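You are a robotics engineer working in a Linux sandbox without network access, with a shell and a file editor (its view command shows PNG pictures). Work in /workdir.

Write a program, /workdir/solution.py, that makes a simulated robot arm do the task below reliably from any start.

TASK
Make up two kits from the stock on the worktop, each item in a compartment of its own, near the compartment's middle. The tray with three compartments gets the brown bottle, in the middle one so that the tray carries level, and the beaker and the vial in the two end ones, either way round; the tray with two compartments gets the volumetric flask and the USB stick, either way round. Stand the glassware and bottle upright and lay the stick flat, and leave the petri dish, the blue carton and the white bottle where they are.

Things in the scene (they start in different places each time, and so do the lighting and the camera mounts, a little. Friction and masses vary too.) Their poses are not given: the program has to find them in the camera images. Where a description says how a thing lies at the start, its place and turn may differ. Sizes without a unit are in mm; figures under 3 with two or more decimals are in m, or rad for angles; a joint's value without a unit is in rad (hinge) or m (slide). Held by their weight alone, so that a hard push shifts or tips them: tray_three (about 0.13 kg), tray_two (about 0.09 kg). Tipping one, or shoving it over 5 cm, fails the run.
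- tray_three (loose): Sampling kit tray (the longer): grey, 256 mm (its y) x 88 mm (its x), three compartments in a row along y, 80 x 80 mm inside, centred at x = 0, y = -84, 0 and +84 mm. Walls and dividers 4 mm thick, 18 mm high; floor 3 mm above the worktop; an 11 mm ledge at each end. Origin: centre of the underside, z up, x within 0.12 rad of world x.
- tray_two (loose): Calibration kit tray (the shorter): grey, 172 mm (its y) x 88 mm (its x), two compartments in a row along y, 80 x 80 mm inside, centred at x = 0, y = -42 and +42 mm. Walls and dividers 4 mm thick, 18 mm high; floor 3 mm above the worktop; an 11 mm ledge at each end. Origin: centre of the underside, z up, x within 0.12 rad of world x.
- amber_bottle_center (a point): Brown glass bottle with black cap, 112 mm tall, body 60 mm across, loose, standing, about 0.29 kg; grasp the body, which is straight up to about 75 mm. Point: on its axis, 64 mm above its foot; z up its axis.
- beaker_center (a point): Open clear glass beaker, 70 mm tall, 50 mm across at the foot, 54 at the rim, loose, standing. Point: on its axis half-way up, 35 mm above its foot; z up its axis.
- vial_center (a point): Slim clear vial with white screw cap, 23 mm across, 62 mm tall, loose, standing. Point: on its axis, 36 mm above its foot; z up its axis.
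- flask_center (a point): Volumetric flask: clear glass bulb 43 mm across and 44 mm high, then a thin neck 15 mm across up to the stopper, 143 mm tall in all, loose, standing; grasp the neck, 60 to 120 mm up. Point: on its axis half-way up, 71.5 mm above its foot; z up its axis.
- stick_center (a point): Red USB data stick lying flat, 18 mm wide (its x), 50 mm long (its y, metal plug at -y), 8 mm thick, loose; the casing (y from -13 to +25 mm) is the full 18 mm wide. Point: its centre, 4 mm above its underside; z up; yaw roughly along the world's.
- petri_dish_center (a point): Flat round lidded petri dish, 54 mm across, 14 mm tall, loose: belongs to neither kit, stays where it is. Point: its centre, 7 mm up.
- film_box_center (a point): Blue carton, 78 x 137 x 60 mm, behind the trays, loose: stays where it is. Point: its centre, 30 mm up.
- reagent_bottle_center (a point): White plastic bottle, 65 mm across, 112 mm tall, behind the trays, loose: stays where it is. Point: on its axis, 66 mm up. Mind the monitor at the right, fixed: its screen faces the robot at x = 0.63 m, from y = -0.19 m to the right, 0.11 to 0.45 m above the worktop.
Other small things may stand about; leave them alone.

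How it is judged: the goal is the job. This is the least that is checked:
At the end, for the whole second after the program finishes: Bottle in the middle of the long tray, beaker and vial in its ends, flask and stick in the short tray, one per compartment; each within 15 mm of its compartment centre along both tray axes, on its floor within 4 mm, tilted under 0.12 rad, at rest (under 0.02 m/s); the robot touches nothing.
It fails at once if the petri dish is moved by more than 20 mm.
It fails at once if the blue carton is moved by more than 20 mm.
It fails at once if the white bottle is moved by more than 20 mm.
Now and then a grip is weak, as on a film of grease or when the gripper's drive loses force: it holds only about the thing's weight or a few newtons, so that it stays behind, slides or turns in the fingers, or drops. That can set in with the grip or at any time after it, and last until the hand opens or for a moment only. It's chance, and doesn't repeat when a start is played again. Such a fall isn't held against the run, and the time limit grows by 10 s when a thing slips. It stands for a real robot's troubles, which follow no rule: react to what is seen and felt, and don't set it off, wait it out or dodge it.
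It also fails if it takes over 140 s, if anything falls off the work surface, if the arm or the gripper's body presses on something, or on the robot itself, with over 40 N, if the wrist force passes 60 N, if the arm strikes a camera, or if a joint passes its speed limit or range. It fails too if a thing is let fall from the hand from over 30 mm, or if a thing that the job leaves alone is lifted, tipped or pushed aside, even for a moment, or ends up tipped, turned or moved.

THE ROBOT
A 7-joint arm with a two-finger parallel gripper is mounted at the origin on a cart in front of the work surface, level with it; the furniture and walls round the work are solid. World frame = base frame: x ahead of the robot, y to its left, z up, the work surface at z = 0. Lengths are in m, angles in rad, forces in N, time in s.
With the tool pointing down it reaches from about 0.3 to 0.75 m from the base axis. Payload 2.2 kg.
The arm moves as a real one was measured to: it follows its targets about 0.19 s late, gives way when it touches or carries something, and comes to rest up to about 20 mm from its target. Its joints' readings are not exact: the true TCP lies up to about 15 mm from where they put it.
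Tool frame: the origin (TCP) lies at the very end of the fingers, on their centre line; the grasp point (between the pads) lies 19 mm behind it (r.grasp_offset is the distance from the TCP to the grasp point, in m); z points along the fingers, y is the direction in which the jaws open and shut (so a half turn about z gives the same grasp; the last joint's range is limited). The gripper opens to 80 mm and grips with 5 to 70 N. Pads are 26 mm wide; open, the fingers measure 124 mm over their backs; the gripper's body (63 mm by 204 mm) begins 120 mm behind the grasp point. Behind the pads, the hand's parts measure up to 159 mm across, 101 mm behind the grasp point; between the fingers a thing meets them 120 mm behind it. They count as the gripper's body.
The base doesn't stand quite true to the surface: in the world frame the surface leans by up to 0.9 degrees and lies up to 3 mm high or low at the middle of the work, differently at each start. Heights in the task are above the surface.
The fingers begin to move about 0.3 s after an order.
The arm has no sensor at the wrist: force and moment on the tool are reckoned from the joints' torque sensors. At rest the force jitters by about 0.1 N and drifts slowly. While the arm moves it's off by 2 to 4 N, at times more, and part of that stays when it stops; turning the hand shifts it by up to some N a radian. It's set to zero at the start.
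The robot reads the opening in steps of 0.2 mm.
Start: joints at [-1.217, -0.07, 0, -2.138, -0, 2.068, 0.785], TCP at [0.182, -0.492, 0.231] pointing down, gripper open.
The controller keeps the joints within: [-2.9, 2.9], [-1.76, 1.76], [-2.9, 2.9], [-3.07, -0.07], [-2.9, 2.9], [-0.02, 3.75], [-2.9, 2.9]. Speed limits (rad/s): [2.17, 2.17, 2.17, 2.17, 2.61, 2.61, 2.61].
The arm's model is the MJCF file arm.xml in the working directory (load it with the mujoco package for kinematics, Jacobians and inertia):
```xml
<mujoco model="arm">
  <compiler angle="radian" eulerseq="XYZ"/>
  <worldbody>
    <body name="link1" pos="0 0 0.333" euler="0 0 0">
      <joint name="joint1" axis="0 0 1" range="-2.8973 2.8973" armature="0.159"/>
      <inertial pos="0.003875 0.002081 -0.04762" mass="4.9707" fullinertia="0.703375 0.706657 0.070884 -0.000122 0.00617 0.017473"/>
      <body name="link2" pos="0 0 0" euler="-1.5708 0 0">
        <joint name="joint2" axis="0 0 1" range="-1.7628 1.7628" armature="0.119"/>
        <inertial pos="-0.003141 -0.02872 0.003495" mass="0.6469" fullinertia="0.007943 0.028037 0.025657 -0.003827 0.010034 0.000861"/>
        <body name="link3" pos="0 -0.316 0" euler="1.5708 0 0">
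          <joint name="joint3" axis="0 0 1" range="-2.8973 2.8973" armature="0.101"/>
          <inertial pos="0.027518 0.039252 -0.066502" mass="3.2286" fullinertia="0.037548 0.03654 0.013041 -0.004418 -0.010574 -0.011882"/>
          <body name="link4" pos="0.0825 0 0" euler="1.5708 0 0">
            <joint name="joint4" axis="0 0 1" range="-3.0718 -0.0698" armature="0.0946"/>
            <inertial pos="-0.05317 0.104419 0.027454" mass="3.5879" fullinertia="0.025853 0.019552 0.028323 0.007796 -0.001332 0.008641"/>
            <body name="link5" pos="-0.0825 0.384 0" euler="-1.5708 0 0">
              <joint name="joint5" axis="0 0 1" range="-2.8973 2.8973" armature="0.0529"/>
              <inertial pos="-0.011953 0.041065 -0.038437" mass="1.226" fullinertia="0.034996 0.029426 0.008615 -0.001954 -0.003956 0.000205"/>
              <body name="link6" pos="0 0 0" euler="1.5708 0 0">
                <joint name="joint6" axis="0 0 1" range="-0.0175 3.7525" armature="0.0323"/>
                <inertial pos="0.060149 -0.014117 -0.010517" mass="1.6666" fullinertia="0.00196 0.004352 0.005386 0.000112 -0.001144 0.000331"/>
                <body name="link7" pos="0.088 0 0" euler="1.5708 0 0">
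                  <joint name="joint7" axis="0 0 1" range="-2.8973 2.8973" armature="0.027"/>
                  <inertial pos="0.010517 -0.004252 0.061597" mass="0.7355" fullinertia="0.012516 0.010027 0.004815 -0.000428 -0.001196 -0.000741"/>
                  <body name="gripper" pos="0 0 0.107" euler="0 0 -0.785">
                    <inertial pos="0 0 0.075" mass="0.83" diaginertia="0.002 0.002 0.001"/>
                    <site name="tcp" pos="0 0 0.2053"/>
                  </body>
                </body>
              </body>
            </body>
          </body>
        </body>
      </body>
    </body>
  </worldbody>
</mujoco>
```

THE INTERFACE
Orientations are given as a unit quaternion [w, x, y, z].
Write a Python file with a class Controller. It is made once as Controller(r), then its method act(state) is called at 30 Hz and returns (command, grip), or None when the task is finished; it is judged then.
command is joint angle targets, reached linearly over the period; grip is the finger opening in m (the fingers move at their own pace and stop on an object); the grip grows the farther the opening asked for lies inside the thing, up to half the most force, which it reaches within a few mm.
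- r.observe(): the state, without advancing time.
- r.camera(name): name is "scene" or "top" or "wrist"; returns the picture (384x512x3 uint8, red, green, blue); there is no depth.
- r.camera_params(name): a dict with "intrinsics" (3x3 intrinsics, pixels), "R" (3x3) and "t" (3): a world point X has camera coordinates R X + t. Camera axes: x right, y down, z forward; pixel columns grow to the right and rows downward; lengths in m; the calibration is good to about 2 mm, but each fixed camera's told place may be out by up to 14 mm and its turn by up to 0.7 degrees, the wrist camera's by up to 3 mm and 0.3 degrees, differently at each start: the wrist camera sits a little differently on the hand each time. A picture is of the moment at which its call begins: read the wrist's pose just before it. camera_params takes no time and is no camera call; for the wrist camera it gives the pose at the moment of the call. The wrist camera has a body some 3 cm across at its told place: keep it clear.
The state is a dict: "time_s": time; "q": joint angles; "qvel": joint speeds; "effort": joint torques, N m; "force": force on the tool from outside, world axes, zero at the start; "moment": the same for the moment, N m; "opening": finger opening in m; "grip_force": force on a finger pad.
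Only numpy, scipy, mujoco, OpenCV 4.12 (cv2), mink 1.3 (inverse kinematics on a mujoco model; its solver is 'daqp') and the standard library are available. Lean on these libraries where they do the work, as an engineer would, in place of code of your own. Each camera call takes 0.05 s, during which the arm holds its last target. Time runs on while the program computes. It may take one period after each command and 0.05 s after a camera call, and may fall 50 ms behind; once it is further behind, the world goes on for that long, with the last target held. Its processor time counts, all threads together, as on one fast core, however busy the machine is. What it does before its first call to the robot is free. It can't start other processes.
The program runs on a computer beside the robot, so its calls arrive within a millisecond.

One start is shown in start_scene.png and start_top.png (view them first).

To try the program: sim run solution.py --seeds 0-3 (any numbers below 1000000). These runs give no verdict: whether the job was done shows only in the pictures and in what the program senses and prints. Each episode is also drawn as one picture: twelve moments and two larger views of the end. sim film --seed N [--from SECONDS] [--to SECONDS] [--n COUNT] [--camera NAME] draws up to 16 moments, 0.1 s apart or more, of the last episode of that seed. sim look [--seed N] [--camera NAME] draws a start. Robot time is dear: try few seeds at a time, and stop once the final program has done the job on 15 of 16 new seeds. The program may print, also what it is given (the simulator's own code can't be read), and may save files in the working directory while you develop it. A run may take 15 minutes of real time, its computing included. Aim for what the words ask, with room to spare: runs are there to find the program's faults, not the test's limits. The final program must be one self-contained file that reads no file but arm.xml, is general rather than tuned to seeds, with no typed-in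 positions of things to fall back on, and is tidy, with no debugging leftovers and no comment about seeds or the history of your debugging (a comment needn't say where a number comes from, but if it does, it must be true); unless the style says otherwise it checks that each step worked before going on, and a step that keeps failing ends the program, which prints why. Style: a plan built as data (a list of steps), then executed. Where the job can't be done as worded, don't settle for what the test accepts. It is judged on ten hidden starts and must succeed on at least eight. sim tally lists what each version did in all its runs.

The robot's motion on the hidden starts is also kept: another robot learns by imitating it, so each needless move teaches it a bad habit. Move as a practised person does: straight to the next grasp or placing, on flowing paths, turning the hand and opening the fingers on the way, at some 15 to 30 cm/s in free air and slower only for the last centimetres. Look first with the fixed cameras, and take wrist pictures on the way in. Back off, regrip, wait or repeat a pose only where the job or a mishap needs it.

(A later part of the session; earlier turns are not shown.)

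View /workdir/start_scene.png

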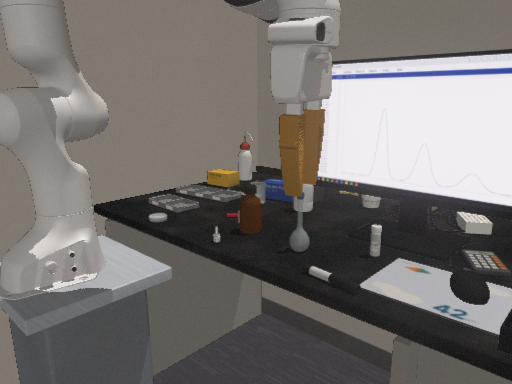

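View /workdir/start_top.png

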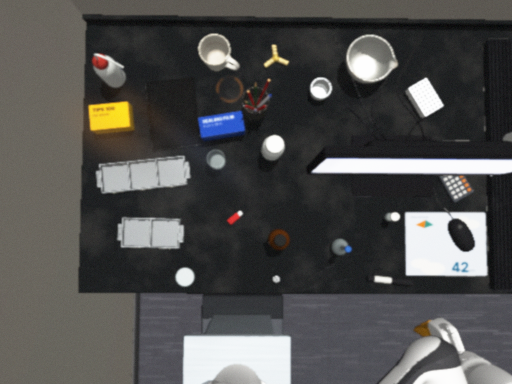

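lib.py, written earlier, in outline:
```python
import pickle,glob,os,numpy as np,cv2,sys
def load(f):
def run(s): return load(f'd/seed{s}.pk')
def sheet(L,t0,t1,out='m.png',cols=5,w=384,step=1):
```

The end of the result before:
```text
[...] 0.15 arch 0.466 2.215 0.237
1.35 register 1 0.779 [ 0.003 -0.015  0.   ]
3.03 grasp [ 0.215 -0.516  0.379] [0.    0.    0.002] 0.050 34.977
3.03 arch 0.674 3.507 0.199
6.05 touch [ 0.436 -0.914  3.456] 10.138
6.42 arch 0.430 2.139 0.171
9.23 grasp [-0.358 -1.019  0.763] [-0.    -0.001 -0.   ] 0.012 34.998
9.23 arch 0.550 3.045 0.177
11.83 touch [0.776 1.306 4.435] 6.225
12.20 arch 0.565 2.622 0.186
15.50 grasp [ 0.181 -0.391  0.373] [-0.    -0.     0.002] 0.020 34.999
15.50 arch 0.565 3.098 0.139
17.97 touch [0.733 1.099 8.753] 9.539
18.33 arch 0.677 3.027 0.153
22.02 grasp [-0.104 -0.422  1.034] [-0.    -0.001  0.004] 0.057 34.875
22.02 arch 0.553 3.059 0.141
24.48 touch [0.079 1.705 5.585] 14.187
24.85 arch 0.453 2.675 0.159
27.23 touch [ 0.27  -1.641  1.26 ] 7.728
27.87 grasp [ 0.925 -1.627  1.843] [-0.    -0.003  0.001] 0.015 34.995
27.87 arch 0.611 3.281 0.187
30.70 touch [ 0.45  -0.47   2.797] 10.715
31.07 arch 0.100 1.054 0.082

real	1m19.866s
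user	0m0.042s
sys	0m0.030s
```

```bash
cd /workdir; python -c "
from lib import *
L=run(3); trace(L,17,20,4)
print('\n'.join(e for e in L['ev'] if float(e.split()[0])<7.5 or 'stick' in e))
L=run(2);print('\n'.join(e for e in L['ev'] if 8<float(e.split()[0])<20 and ('beaker' in e or 'vial' in e or 'long' in e))); sheet(L,8.5,20,cols=6,w=320)
for s in (4,5): print('\n'.join(e for e in run(s)['ev'] if 'held' in e))
" | cut -c1-120
```

View /workdir/pics/film_8_3.png

View /workdir/m.png

```text
17.02 [530.2 185.6  38.9] err [-0.6 -0.2 -0.6] [ 1. -1.  5.] F [-1.  -1.6 -2.4] op 39.6 gf 0.0 trim [-2 -2  2 -4 -9  2  
17.15 [529.9 185.5  52.5] err [-0.9 -0.3 -0.9] [-0.  1.  5.] F [-2.5 -1.8 -4. ] op 41.0 gf 0.0 trim [-1 -2  2 -3 -9  1 1
17.28 [531.7 186.1  83.2] err [ 0.9  0.3 -1.2] [ 0. -0.  5.] F [-1.3 -2.2 -2.5] op 41.0 gf 0.0 trim [ 0 -3  1 -3 -9  0 1
17.47 [532.8 186.5 135.9] err [2.  0.7 0.1] [ 1. -2.  3.] F [-2.2 -1.5 -3.5] op 41.0 gf 0.0 trim [ 0 -6  1 -6 -9  0 14] 
17.60 [531.7 186.  173.2] err [0.9 0.3 0.1] [ 0. -1.  1.] F [-2.7 -3.  -2.4] op 41.0 gf 0.0 trim [ 1 -7  0 -8 -9  0 15] 
17.78 [528.3 183.  224.4] err [-0.9 -0.5  0.3] [-0.  1. -3.] F [-1.5 -0.5 -2.4] op 41.0 gf 0.0 trim [ 1 -6  0 -7 -9  0 1
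17.92 [517.7 167.9 254.5] err [-0.2  0.8 -0.1] [  0.  -1. -11.] F [-1.9  0.5 -0.4] op 41.7 gf 0.0 trim [ 1 -6 -1 -7 -8  
18.10 [495.8 125.5 273.8] err [ 0.6 -0.2  0.7] [-0.  1. -7.] F [-3.9 -1.5 -0.3] op 42.0 gf 0.0 trim [ 2 -7 -2 -8 -8  1  
18.23 [482.7  90.  276.4] err [ 0.3 -0.8  0.8] [-0.  1. -6.] F [-1.5 -1.6 -0.9] op 42.0 gf 0.0 trim [  3  -7  -2 -10  -8
18.42 [472.7  40.7 275.1] err [-1.2  0.4 -0.4] [-1.  5. -2.] F [-3.5 -1.5 -3.2] op 42.0 gf 0.0 trim [  3  -7  -2 -11  -8
18.55 [473.7   4.3 274.7] err [-2.   1.2 -0.8] [-0.  6. -1.] F [-2.2 -0.8 -1.9] op 42.0 gf 0.0 trim [  3  -8  -3 -11  -8
18.68 [481.5 -31.  275.4] err [-2.   2.2 -0.1] [0. 4. 1.] F [-2.9  0.2 -2. ] op 42.0 gf 0.0 trim [ 1 -7 -3 -9 -8  8 -2] 
18.87 [503.3 -79.6 276.9] err [-0.1  0.9  1.3] [-0. -3.  0.] F [-4.7 -2.4 -1.2] op 42.0 gf 0.0 trim [ 0 -5 -3 -9 -8  9 -
19.00 [ 524.1 -113.1  277. ] err [0.8 0.8 0.9] [-1. -6.  0.] F [-3.5 -3.3 -1.4] op 42.0 gf 0.0 trim [ 0 -3 -4 -8 -8  8 -
19.18 [ 555.1 -154.6  266.5] err [0.7 0.3 0.3] [-1. -3.  1.] F [-2.4 -0.7 -0.3] op 42.0 gf 0.0 trim [-1 -2 -4 -6 -9  5 -
19.32 [ 575.5 -159.2  248.4] err [ 1.6 18.   3.7] [ 2. -1. 38.] F [-0.7 10.   2.5] op 42.0 gf 0.0 trim [-3  1 -5 -4 -9  
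0.13 calib 0.975 [ 0.307  0.605 -0.303]
0.18 plan [('pick flask', None, -0.52), ('place flask', 0, 0.0), ('pick bottle', None, -0.0), ('place bottle', 1, 0.26),
0.18 step pick flask
0.18 arch 0.427 2.081 0.241
1.05 register 1 0.840 [-0.003 -0.003 -0.   ]
1.05 fit beaker 0.720 0.660 [ 477.97  -308.961   -0.892] 0.000
1.05 fit flask 1.000 0.800 [ 405.543 -282.525    2.184] 0.000
1.40 fit beaker 1.000 0.750 [ 482.019 -307.002   -3.723] -0.000
1.40 fit flask 1.000 0.500 [ 409.162 -278.612   -2.028] 0.000
1.75 fit beaker 1.000 1.000 [ 484.056 -304.713   -4.803] 0.000
1.75 fit flask 1.000 0.500 [ 410.355 -275.476   -4.057] 0.000
1.75 fit stick 0.970 1.000 [ 572.459 -185.895    1.693] -0.255
2.30 end [-0.064  0.19   2.545]
2.93 grasp [0.121 0.03  0.838] [-0.001 -0.001  0.003] 0.012 34.997
2.93 step place flask
2.93 arch 0.684 3.542 0.227
3.43 held flask 0.385 [1.254 0.009 1.27 ] [-0.001  0.006 -0.   ] 12.264 34.998
3.43 fit bottle 0.580 1.000 [ 448.437 -116.461    0.303] -0.000
3.43 fit beaker 1.000 1.000 [ 484.26  -304.03    -3.405] 0.000
3.43 fit stick 0.610 0.980 [ 572.475 -185.449    1.849] -0.255
3.78 held flask 0.407 [ 1.642 -0.111  0.731] [-0.001  0.008 -0.   ] 12.264 34.998
3.78 fit bottle 1.000 0.830 [ 448.423 -118.387    0.523] -0.000
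3.78 fit beaker 1.000 1.000 [ 484.353 -307.084   -1.817] 0.000
3.78 fit stick 1.000 1.000 [ 572.609 -188.671    4.7  ] -0.257
4.13 held flask 0.444 [ 1.677 -0.109  0.773] [-0.001  0.008 -0.   ] 12.264 34.998
4.13 fit bottle 1.000 0.720 [ 450.626 -116.5     -1.174] 0.000
4.48 held flask 0.407 [ 1.204 -0.004  1.366] [-0.001  0.007 -0.   ] 12.264 34.998
4.48 fit bottle 1.000 0.860 [ 453.173 -114.425   -2.979] 0.000
4.48 fit short tray 0.590 1.000 [384.797 182.972  -5.004] -0.078
4.83 held flask 0.444 [ 1.786 -0.068  1.432] [-0.001  0.01  -0.   ] 12.264 34.998
4.83 fit bottle 1.000 0.620 [ 455.896 -114.383   -2.815] 0.000
4.83 fit short tray 1.000 0.780 [386.492 186.767  -6.289] -0.081
5.18 held flask 0.556 [ 1.443 -0.009  1.289] [-0.001  0.008 -0.   ] 12.264 34.998
5.18 fit long tray 0.380 0.560 [528.306 269.197   1.625] 0.036
5.18 fit short tray 0.860 0.600 [386.747 189.255  -8.709] -0.079
5.53 held flask 0.370 [ 2.002 -0.257  0.788] [-0.     0.009 -0.   ] 12.264 34.998
5.53 fit short tray 0.820 0.840 [384.424 192.119  -8.704] -0.073
5.88 touch [ 2.38  -1.408 11.561] 12.356
6.25 step pick bottle
6.25 arch 0.486 2.336 0.188
6.75 fit short tray 0.770 0.820 [385.192 191.993  -8.495] -0.072
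7.10 fit short tray 0.910 0.820 [386.323 192.209  -8.371] -0.075
7.45 fit bottle 1.000 0.640 [ 454.834 -113.343   -2.076] 0.000
7.45 fit short tray 0.360 0.830 [384.929 192.32   -8.192] -0.077
7.80 fit stick 0.860 0.910 [ 579.351 -184.883    0.544] -0.255
16.82 step pick stick
18.72 fit stick 0.610 0.980 [ 581.201 -188.755    5.044] -0.257
19.07 fit stick 1.000 1.000 [ 578.767 -190.163    6.092] -0.259
8.34 fit beaker 0.620 0.880 [ 522.486 -185.369   -1.293] -0.000
8.69 fit beaker 1.000 0.850 [ 520.691 -185.613   -0.202] -0.000
8.69 fit vial 1.000 1.000 [ 520.977 -264.104    0.003] 0.000
9.04 fit beaker 1.000 0.770 [ 519.996 -183.716    0.733] -0.000
9.04 fit vial 1.000 0.970 [ 520.55  -260.91     1.562] 0.000
10.06 step place beaker
10.56 held beaker 0.744 [ 0.624  0.097 -3.007] [ 0.001 -0.015  0.   ] 50.064 34.987
10.56 fit vial 1.000 0.920 [ 520.212 -260.609    0.973] 0.000
10.91 held beaker 0.500 [ 0.69  -0.582 -2.288] [ 0.     0.008 -0.   ] 50.064 34.985
11.26 held beaker 0.659 [ 0.355 -0.323 -1.004] [0.001 0.015 0.   ] 50.064 34.984
11.61 held beaker 0.545 [ 0.222 -0.14  -0.914] [-0.    0.01  0.  ] 50.064 34.986
11.96 held beaker 0.711 [-3.529  0.095  0.584] [-0.003 -0.034 -0.   ] 50.064 34.987
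11.96 fit long tray 0.430 0.710 [385.278 211.844  -7.661] -0.004
12.61 step pick vial
13.11 fit long tray 0.570 1.000 [385.87  214.144  -4.715] -0.002
14.16 fit vial 0.700 1.000 [ 522.228 -263.546    3.462] 0.000
14.51 fit vial 0.650 0.880 [ 520.266 -264.679    3.578] 0.000
14.86 fit vial 1.000 0.890 [ 519.58  -261.712    2.257] 0.000
15.84 step place vial
16.34 held vial 1.000 [-0.917 -0.048  0.892] [-0.001 -0.027 -0.   ] 20.160 34.997
16.69 held vial 1.000 [-0.908 -0.012  0.904] [-0.001 -0.027 -0.   ] 20.160 34.997
17.04 held vial 1.000 [-0.992 -0.003  0.964] [-0.001 -0.027 -0.   ] 20.160 34.997
17.39 held vial 0.471 [ 0.386 -0.108  0.862] [-0.001 -0.009  0.   ] 20.160 34.997
17.39 fit long tray 0.380 1.000 [385.951 213.411  -4.94 ] -0.004
17.74 held vial 0.657 [ 0.823 -0.168  0.807] [-0.    -0.003  0.   ] 20.160 34.997
17.74 fit long tray 0.520 1.000 [387.779 213.441  -4.465] -0.005
18.09 held vial 0.471 [ 0.399 -0.106  0.867] [-0.001 -0.009  0.   ] 20.160 34.997
18.09 fit long tray 0.620 0.740 [389.475 213.557  -3.329] -0.004
18.44 held vial 0.514 [ 0.685 -0.051  0.792] [-0.    -0.005  0.   ] 20.160 34.997
18.44 fit long tray 0.610 0.970 [389.308 218.775  -2.314] -0.001
19.69 fit long tray 0.520 1.000 [389.293 218.751  -1.13 ] -0.001
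3.56 held flask 0.720 [-0.314 -0.055 -0.461] [ 0.     0.004 -0.   ] 12.432 35.000
3.91 held flask 0.720 [-0.233 -0.116 -0.268] [0.   0.01 0.  ] 12.432 35.000
4.26 held flask 0.720 [-0.218 -0.137 -0.229] [0.   0.01 0.  ] 12.432 35.000
4.61 held flask 0.720 [-0.201 -0.113 -0.278] [0.   0.01 0.  ] 12.432 35.000
4.96 held flask 0.680 [-0.866  0.034  0.062] [-0.    -0.003  0.   ] 12.432 35.000
5.31 held flask 0.680 [-1.846 -0.196 -0.963] [-0.     0.012  0.   ] 12.432 35.000
9.88 held vial 1.000 [-0.596 -0.098 -0.147] [-0.002 -0.005  0.   ] 20.328 34.995
10.22 held vial 1.000 [-0.648 -0.076 -0.036] [-0.001 -0.008 -0.   ] 20.328 34.994
10.57 held vial 1.000 [-0.631 -0.095 -0.046] [-0.001 -0.008 -0.   ] 20.328 34.995
10.93 held vial 0.647 [-1.192 -0.014 -0.055] [-0.002 -0.016 -0.   ] 20.328 34.995
14.81 held stick 0.956 [ 0.792 -0.118 -0.258] [-0.    -0.01  -0.002] 14.784 21.548
15.16 held stick 0.957 [ 0.714 -0.065 -0.129] [-0.    -0.011 -0.002] 14.784 21.548
15.51 held stick 0.957 [ 0.846 -0.125 -0.477] [-0.    -0.018  0.001] 14.784 21.548
15.86 held stick 0.956 [ 0.789 -0.159 -0.376] [-0.    -0.017  0.001] 14.784 21.548
16.21 held stick 0.705 [ 0.674 -0.17  -0.032] [-0.    -0.008  0.002] 14.784 21.548
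16.56 held stick 0.955 [ 0.253 -0.197  0.444] [-0.    -0.01   0.001] 14.784 21.548
21.79 held bottle 0.861 [-0.21  -0.091 -0.151] [-0.011 -0.01   0.   ] 55.944 34.885
22.14 held bottle 0.861 [-0.112 -0.093 -0.338] [-0.011 -0.01  -0.   ] 55.944 34.884
22.49 held bottle 0.833 [-0.17  -0.033 -0.176] [-0.011 -0.01  -0.   ] 55.944 34.884
22.84 held bottle 0.833 [-0.223 -0.095 -0.342] [-0.01  -0.011 -0.   ] 55.944 34.884
23.19 held bottle 0.889 [-0.206 -0.02  -0.132] [-0.011 -0.01   0.   ] 55.944 34.885
23.54 held bottle 0.889 [-0.18  -0.075 -0.331] [-0.01  -0.011 -0.   ] 55.944 34.883
28.76 held beaker 0.889 [ 0.284 -0.142  2.096] [-0.002  0.014  0.   ] 49.056 34.940
29.11 held beaker 0.889 [ 0.304 -0.101  2.307] [-0.003  0.018 -0.   ] 49.056 34.939
29.46 held beaker 0.911 [ 0.305 -0.13   2.299] [-0.002  0.017 -0.   ] 49.056 34.939
29.81 held beaker 0.844 [0.453 0.014 1.589] [-0.003  0.009  0.   ] 49.056 34.939
30.16 held beaker 0.822 [0.363 0.041 1.628] [-0.002  0.007  0.   ] 49.056 34.939
30.51 held beaker 0.889 [ 0.348 -0.022  1.858] [-0.002  0.01   0.   ] 49.056 34.939
30.86 held beaker 0.889 [ 0.401 -0.124  1.943] [-0.002  0.012  0.   ] 49.056 34.939
31.21 held beaker 0.905 [-2.913 -0.362  3.266] [ 0.001 -0.025 -0.   ] 49.056 34.939
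31.56 held beaker 0.837 [0.376 0.026 1.747] [-0.002  0.011  0.   ] 49.056 34.938
31.91 held beaker 0.884 [-2.953 -0.282  3.061] [ 0.001 -0.028 -0.   ] 49.056 34.939
32.26 held beaker 0.907 [-3.042 -0.252  3.11 ] [ 0.001 -0.028  0.   ] 49.056 34.939
3.53 held beaker 0.800 [-0.69  -0.124 -0.169] [0.    0.005 0.   ] 49.728 34.984
3.88 held beaker 0.867 [-2.184 -0.341  1.587] [ 0.001 -0.001 -0.   ] 49.728 34.984
4.23 held beaker 0.711 [-1.082 -0.2    0.442] [0.    0.004 0.   ] 49.728 34.983
4.58 held beaker 0.800 [-1.274 -0.275  0.662] [ 0.     0.002 -0.   ] 49.728 34.983
4.93 held beaker 0.778 [-1.15  -0.171  0.632] [-0.     0.004  0.   ] 49.728 34.983
5.28 held beaker 0.738 [-1.887 -0.239  0.945] [ 0.001 -0.004  0.   ] 49.728 34.984
5.63 held beaker 0.778 [-1.175 -0.328  0.503] [ 0.002  0.004 -0.   ] 49.728 34.984
9.73 held flask 0.885 [ 0.177 -0.015  1.078] [-0.     0.006  0.   ] 12.432 34.998
10.08 held flask 0.880 [0.001 0.06  1.411] [-0.001  0.006  0.   ] 12.432 34.998
10.43 held flask 0.880 [ 0.001 -0.036  1.318] [-0.001  0.006  0.   ] 12.432 34.998
10.78 held flask 0.885 [0.097 0.03  1.246] [-0.001  0.006  0.   ] 12.432 34.998
11.13 held flask 0.800 [-1.971  0.208  0.664] [-0.002 -0.013  0.   ] 12.432 34.998
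11.48 held flask 0.720 [-1.619  0.273  0.948] [-0.001 -0.008  0.   ] 12.432 34.998
16.00 held vial 1.000 [-0.314  0.054  0.462] [-0.001 -0.01  -0.   ] 20.160 34.999
16.35 held vial 1.000 [-0.349  0.035  0.514] [-0.001 -0.013 -0.   ] 20.160 34.999
16.70 held vial 0.686 [ 0.702 -0.326  0.352] [ 0.002 -0.     0.   ] 20.160 34.999
17.05 held vial 0.545 [ 1.42  -0.071  0.529] [0.    0.012 0.   ] 20.160 34.999
17.40 held vial 0.273 [0.172 0.034 0.534] [ 0.    -0.006  0.   ] 20.160 34.999
17.75 held vial 0.485 [ 0.216 -0.035  0.562] [-0.    -0.005 -0.   ] 20.160 34.999
22.52 held bottle 0.974 [0.609 0.296 0.361] [-0.006  0.004 -0.   ] 56.616 34.843
22.87 held bottle 0.974 [0.533 0.239 0.525] [-0.006  0.004 -0.   ] 56.616 34.842
23.22 held bottle 0.974 [0.529 0.246 0.45 ] [-0.006  0.004 -0.   ] 56.616 34.841
23.57 held bottle 0.947 [0.242 0.239 0.539] [-0.006  0.001 -0.   ] 56.616 34.841
23.92 held bottle 1.000 [0.343 0.232 0.698] [-0.006  0.003  0.   ] 56.616 34.843
24.27 held bottle 1.000 [0.263 0.273 0.829] [-0.007  0.003 -0.   ] 56.616 34.841
28.37 held stick 0.979 [ 0.652 -0.113  0.715] [-0.    -0.007  0.001] 15.456 34.991
28.72 held stick 1.000 [ 0.714 -0.085  0.666] [-0.    -0.009  0.001] 15.456 34.991
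29.07 held stick 1.000 [ 0.688 -0.061  0.656] [-0.    -0.005  0.001] 15.456 34.991
29.42 held stick 0.979 [ 0.546 -0.083  0.792] [-0.    -0.006  0.001] 15.456 34.991
29.77 held stick 0.739 [ 0.398 -0.228  1.021] [-0.    -0.007  0.002] 15.456 34.991
30.12 held stick 0.851 [ 0.537 -0.075  0.899] [-0.    -0.003 -0.   ] 15.456 34.991
```

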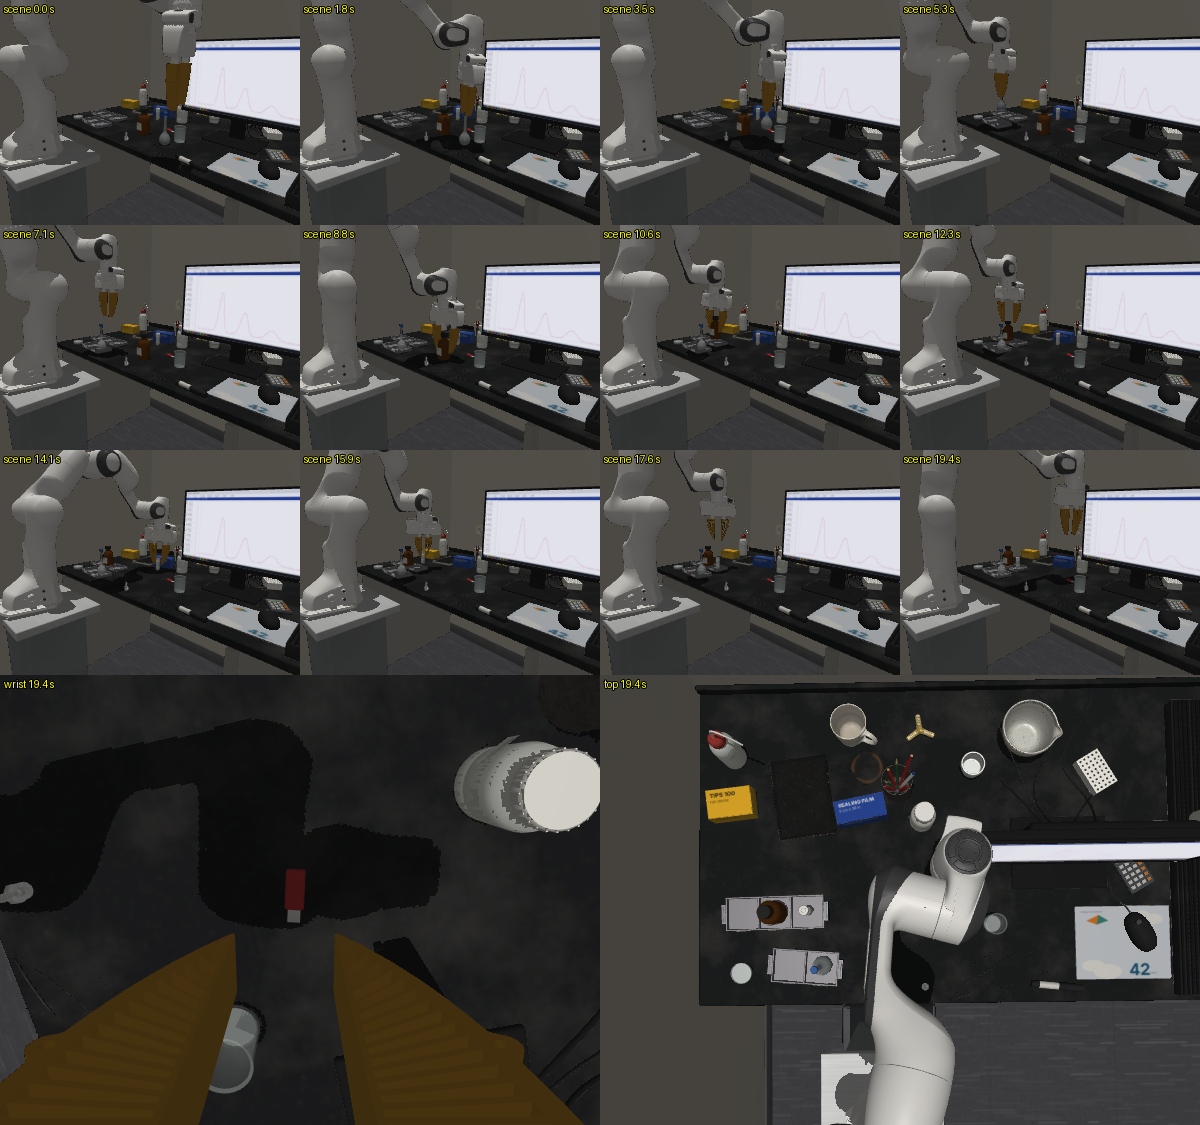

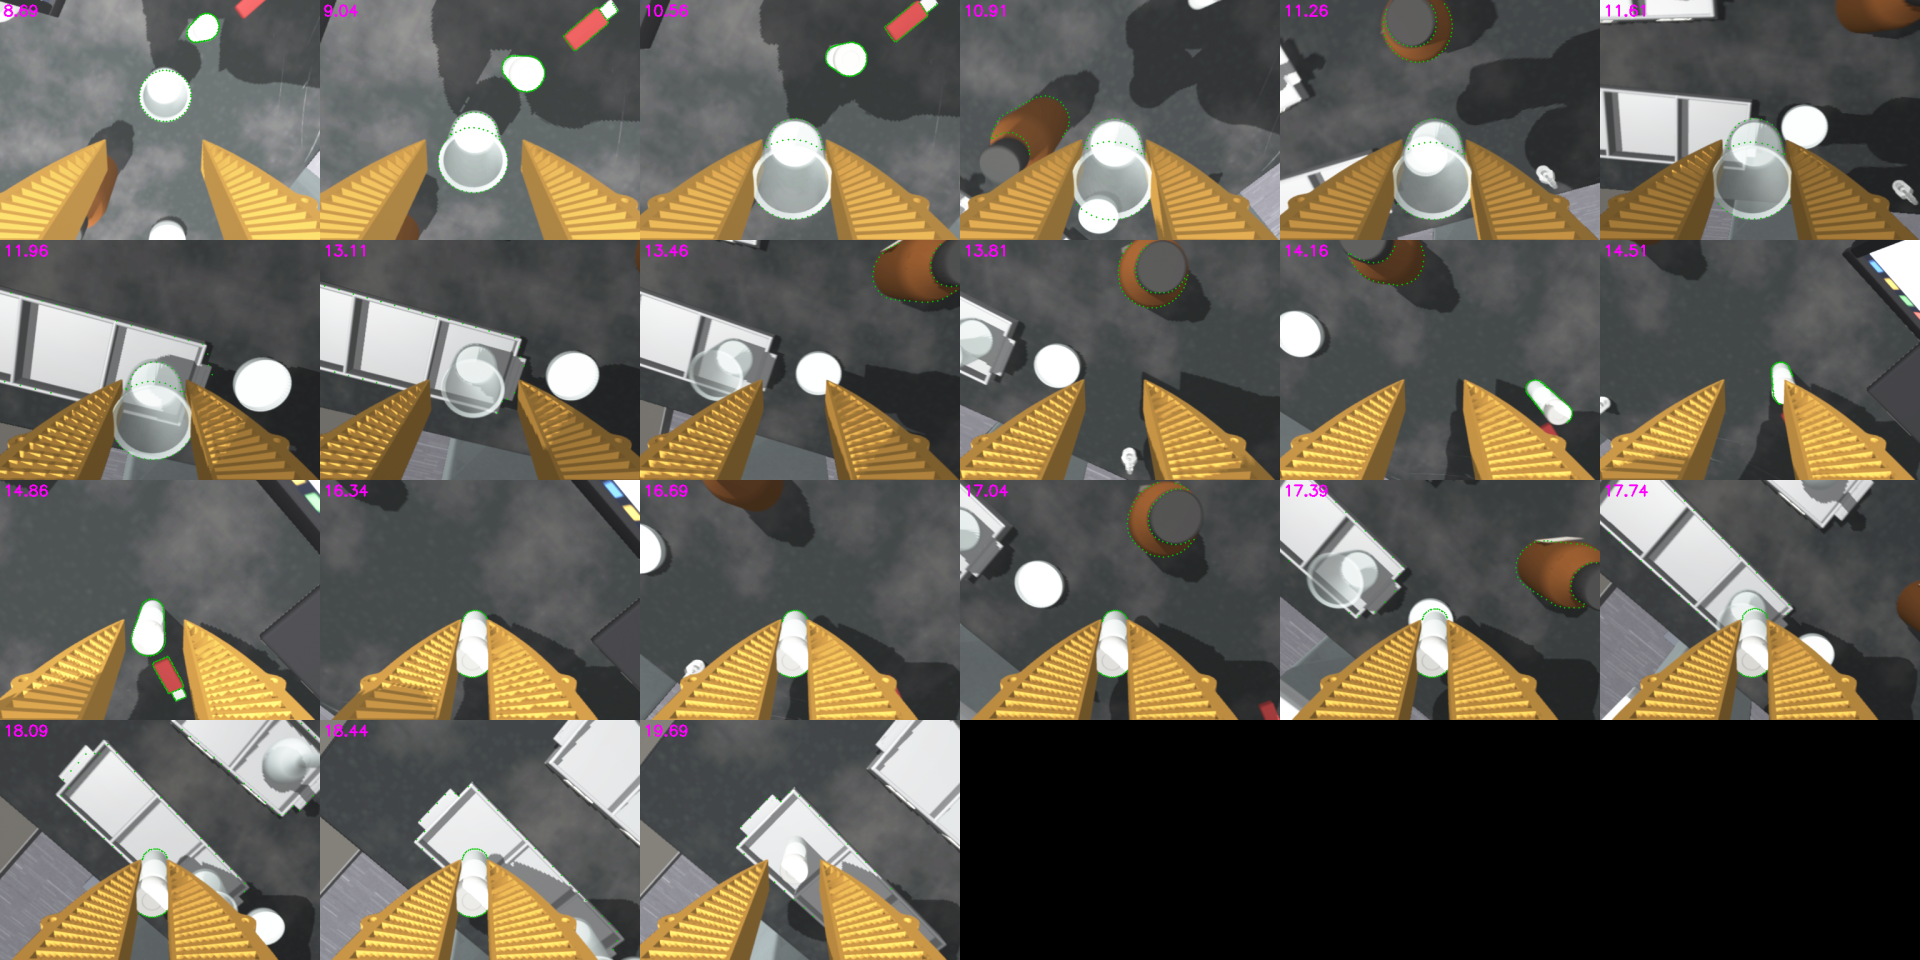

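```bash
cd /workdir; cat >> lib.py <<'E'
def big(items,cols=3,s=1.25,out='m.png'):
    ims=[]
    for seed,t in items:
        L=run(seed); i=np.argmin([abs(p[1]['time_s']-t) for p in L['pics']]); im=cv2.resize(L['pics'][i][3][:,:,::-1],None,fx=s,fy=s,interpolation=cv2.INTER_CUBIC)
        for j,px in L['draw']:
            if j==i:
                for u in (px+.5)*s: cv2.circle(im,(int(u[0]),int(u[1])),1,(0,0,255),-1)
        ims.append(im)
    ims+=[0*ims[0]]*(-len(ims)%cols)
    cv2.imwrite(out,np.vstack([np.hstack(ims[i:i+cols]) for i in range(0,len(ims),cols)]))
E
python -c "
from lib import *
big([(3,1.75),(3,4.83),(3,5.53),(2,11.96),(5,17.4),(2,18.44)],2,1.8)"
```

View /workdir/m.png

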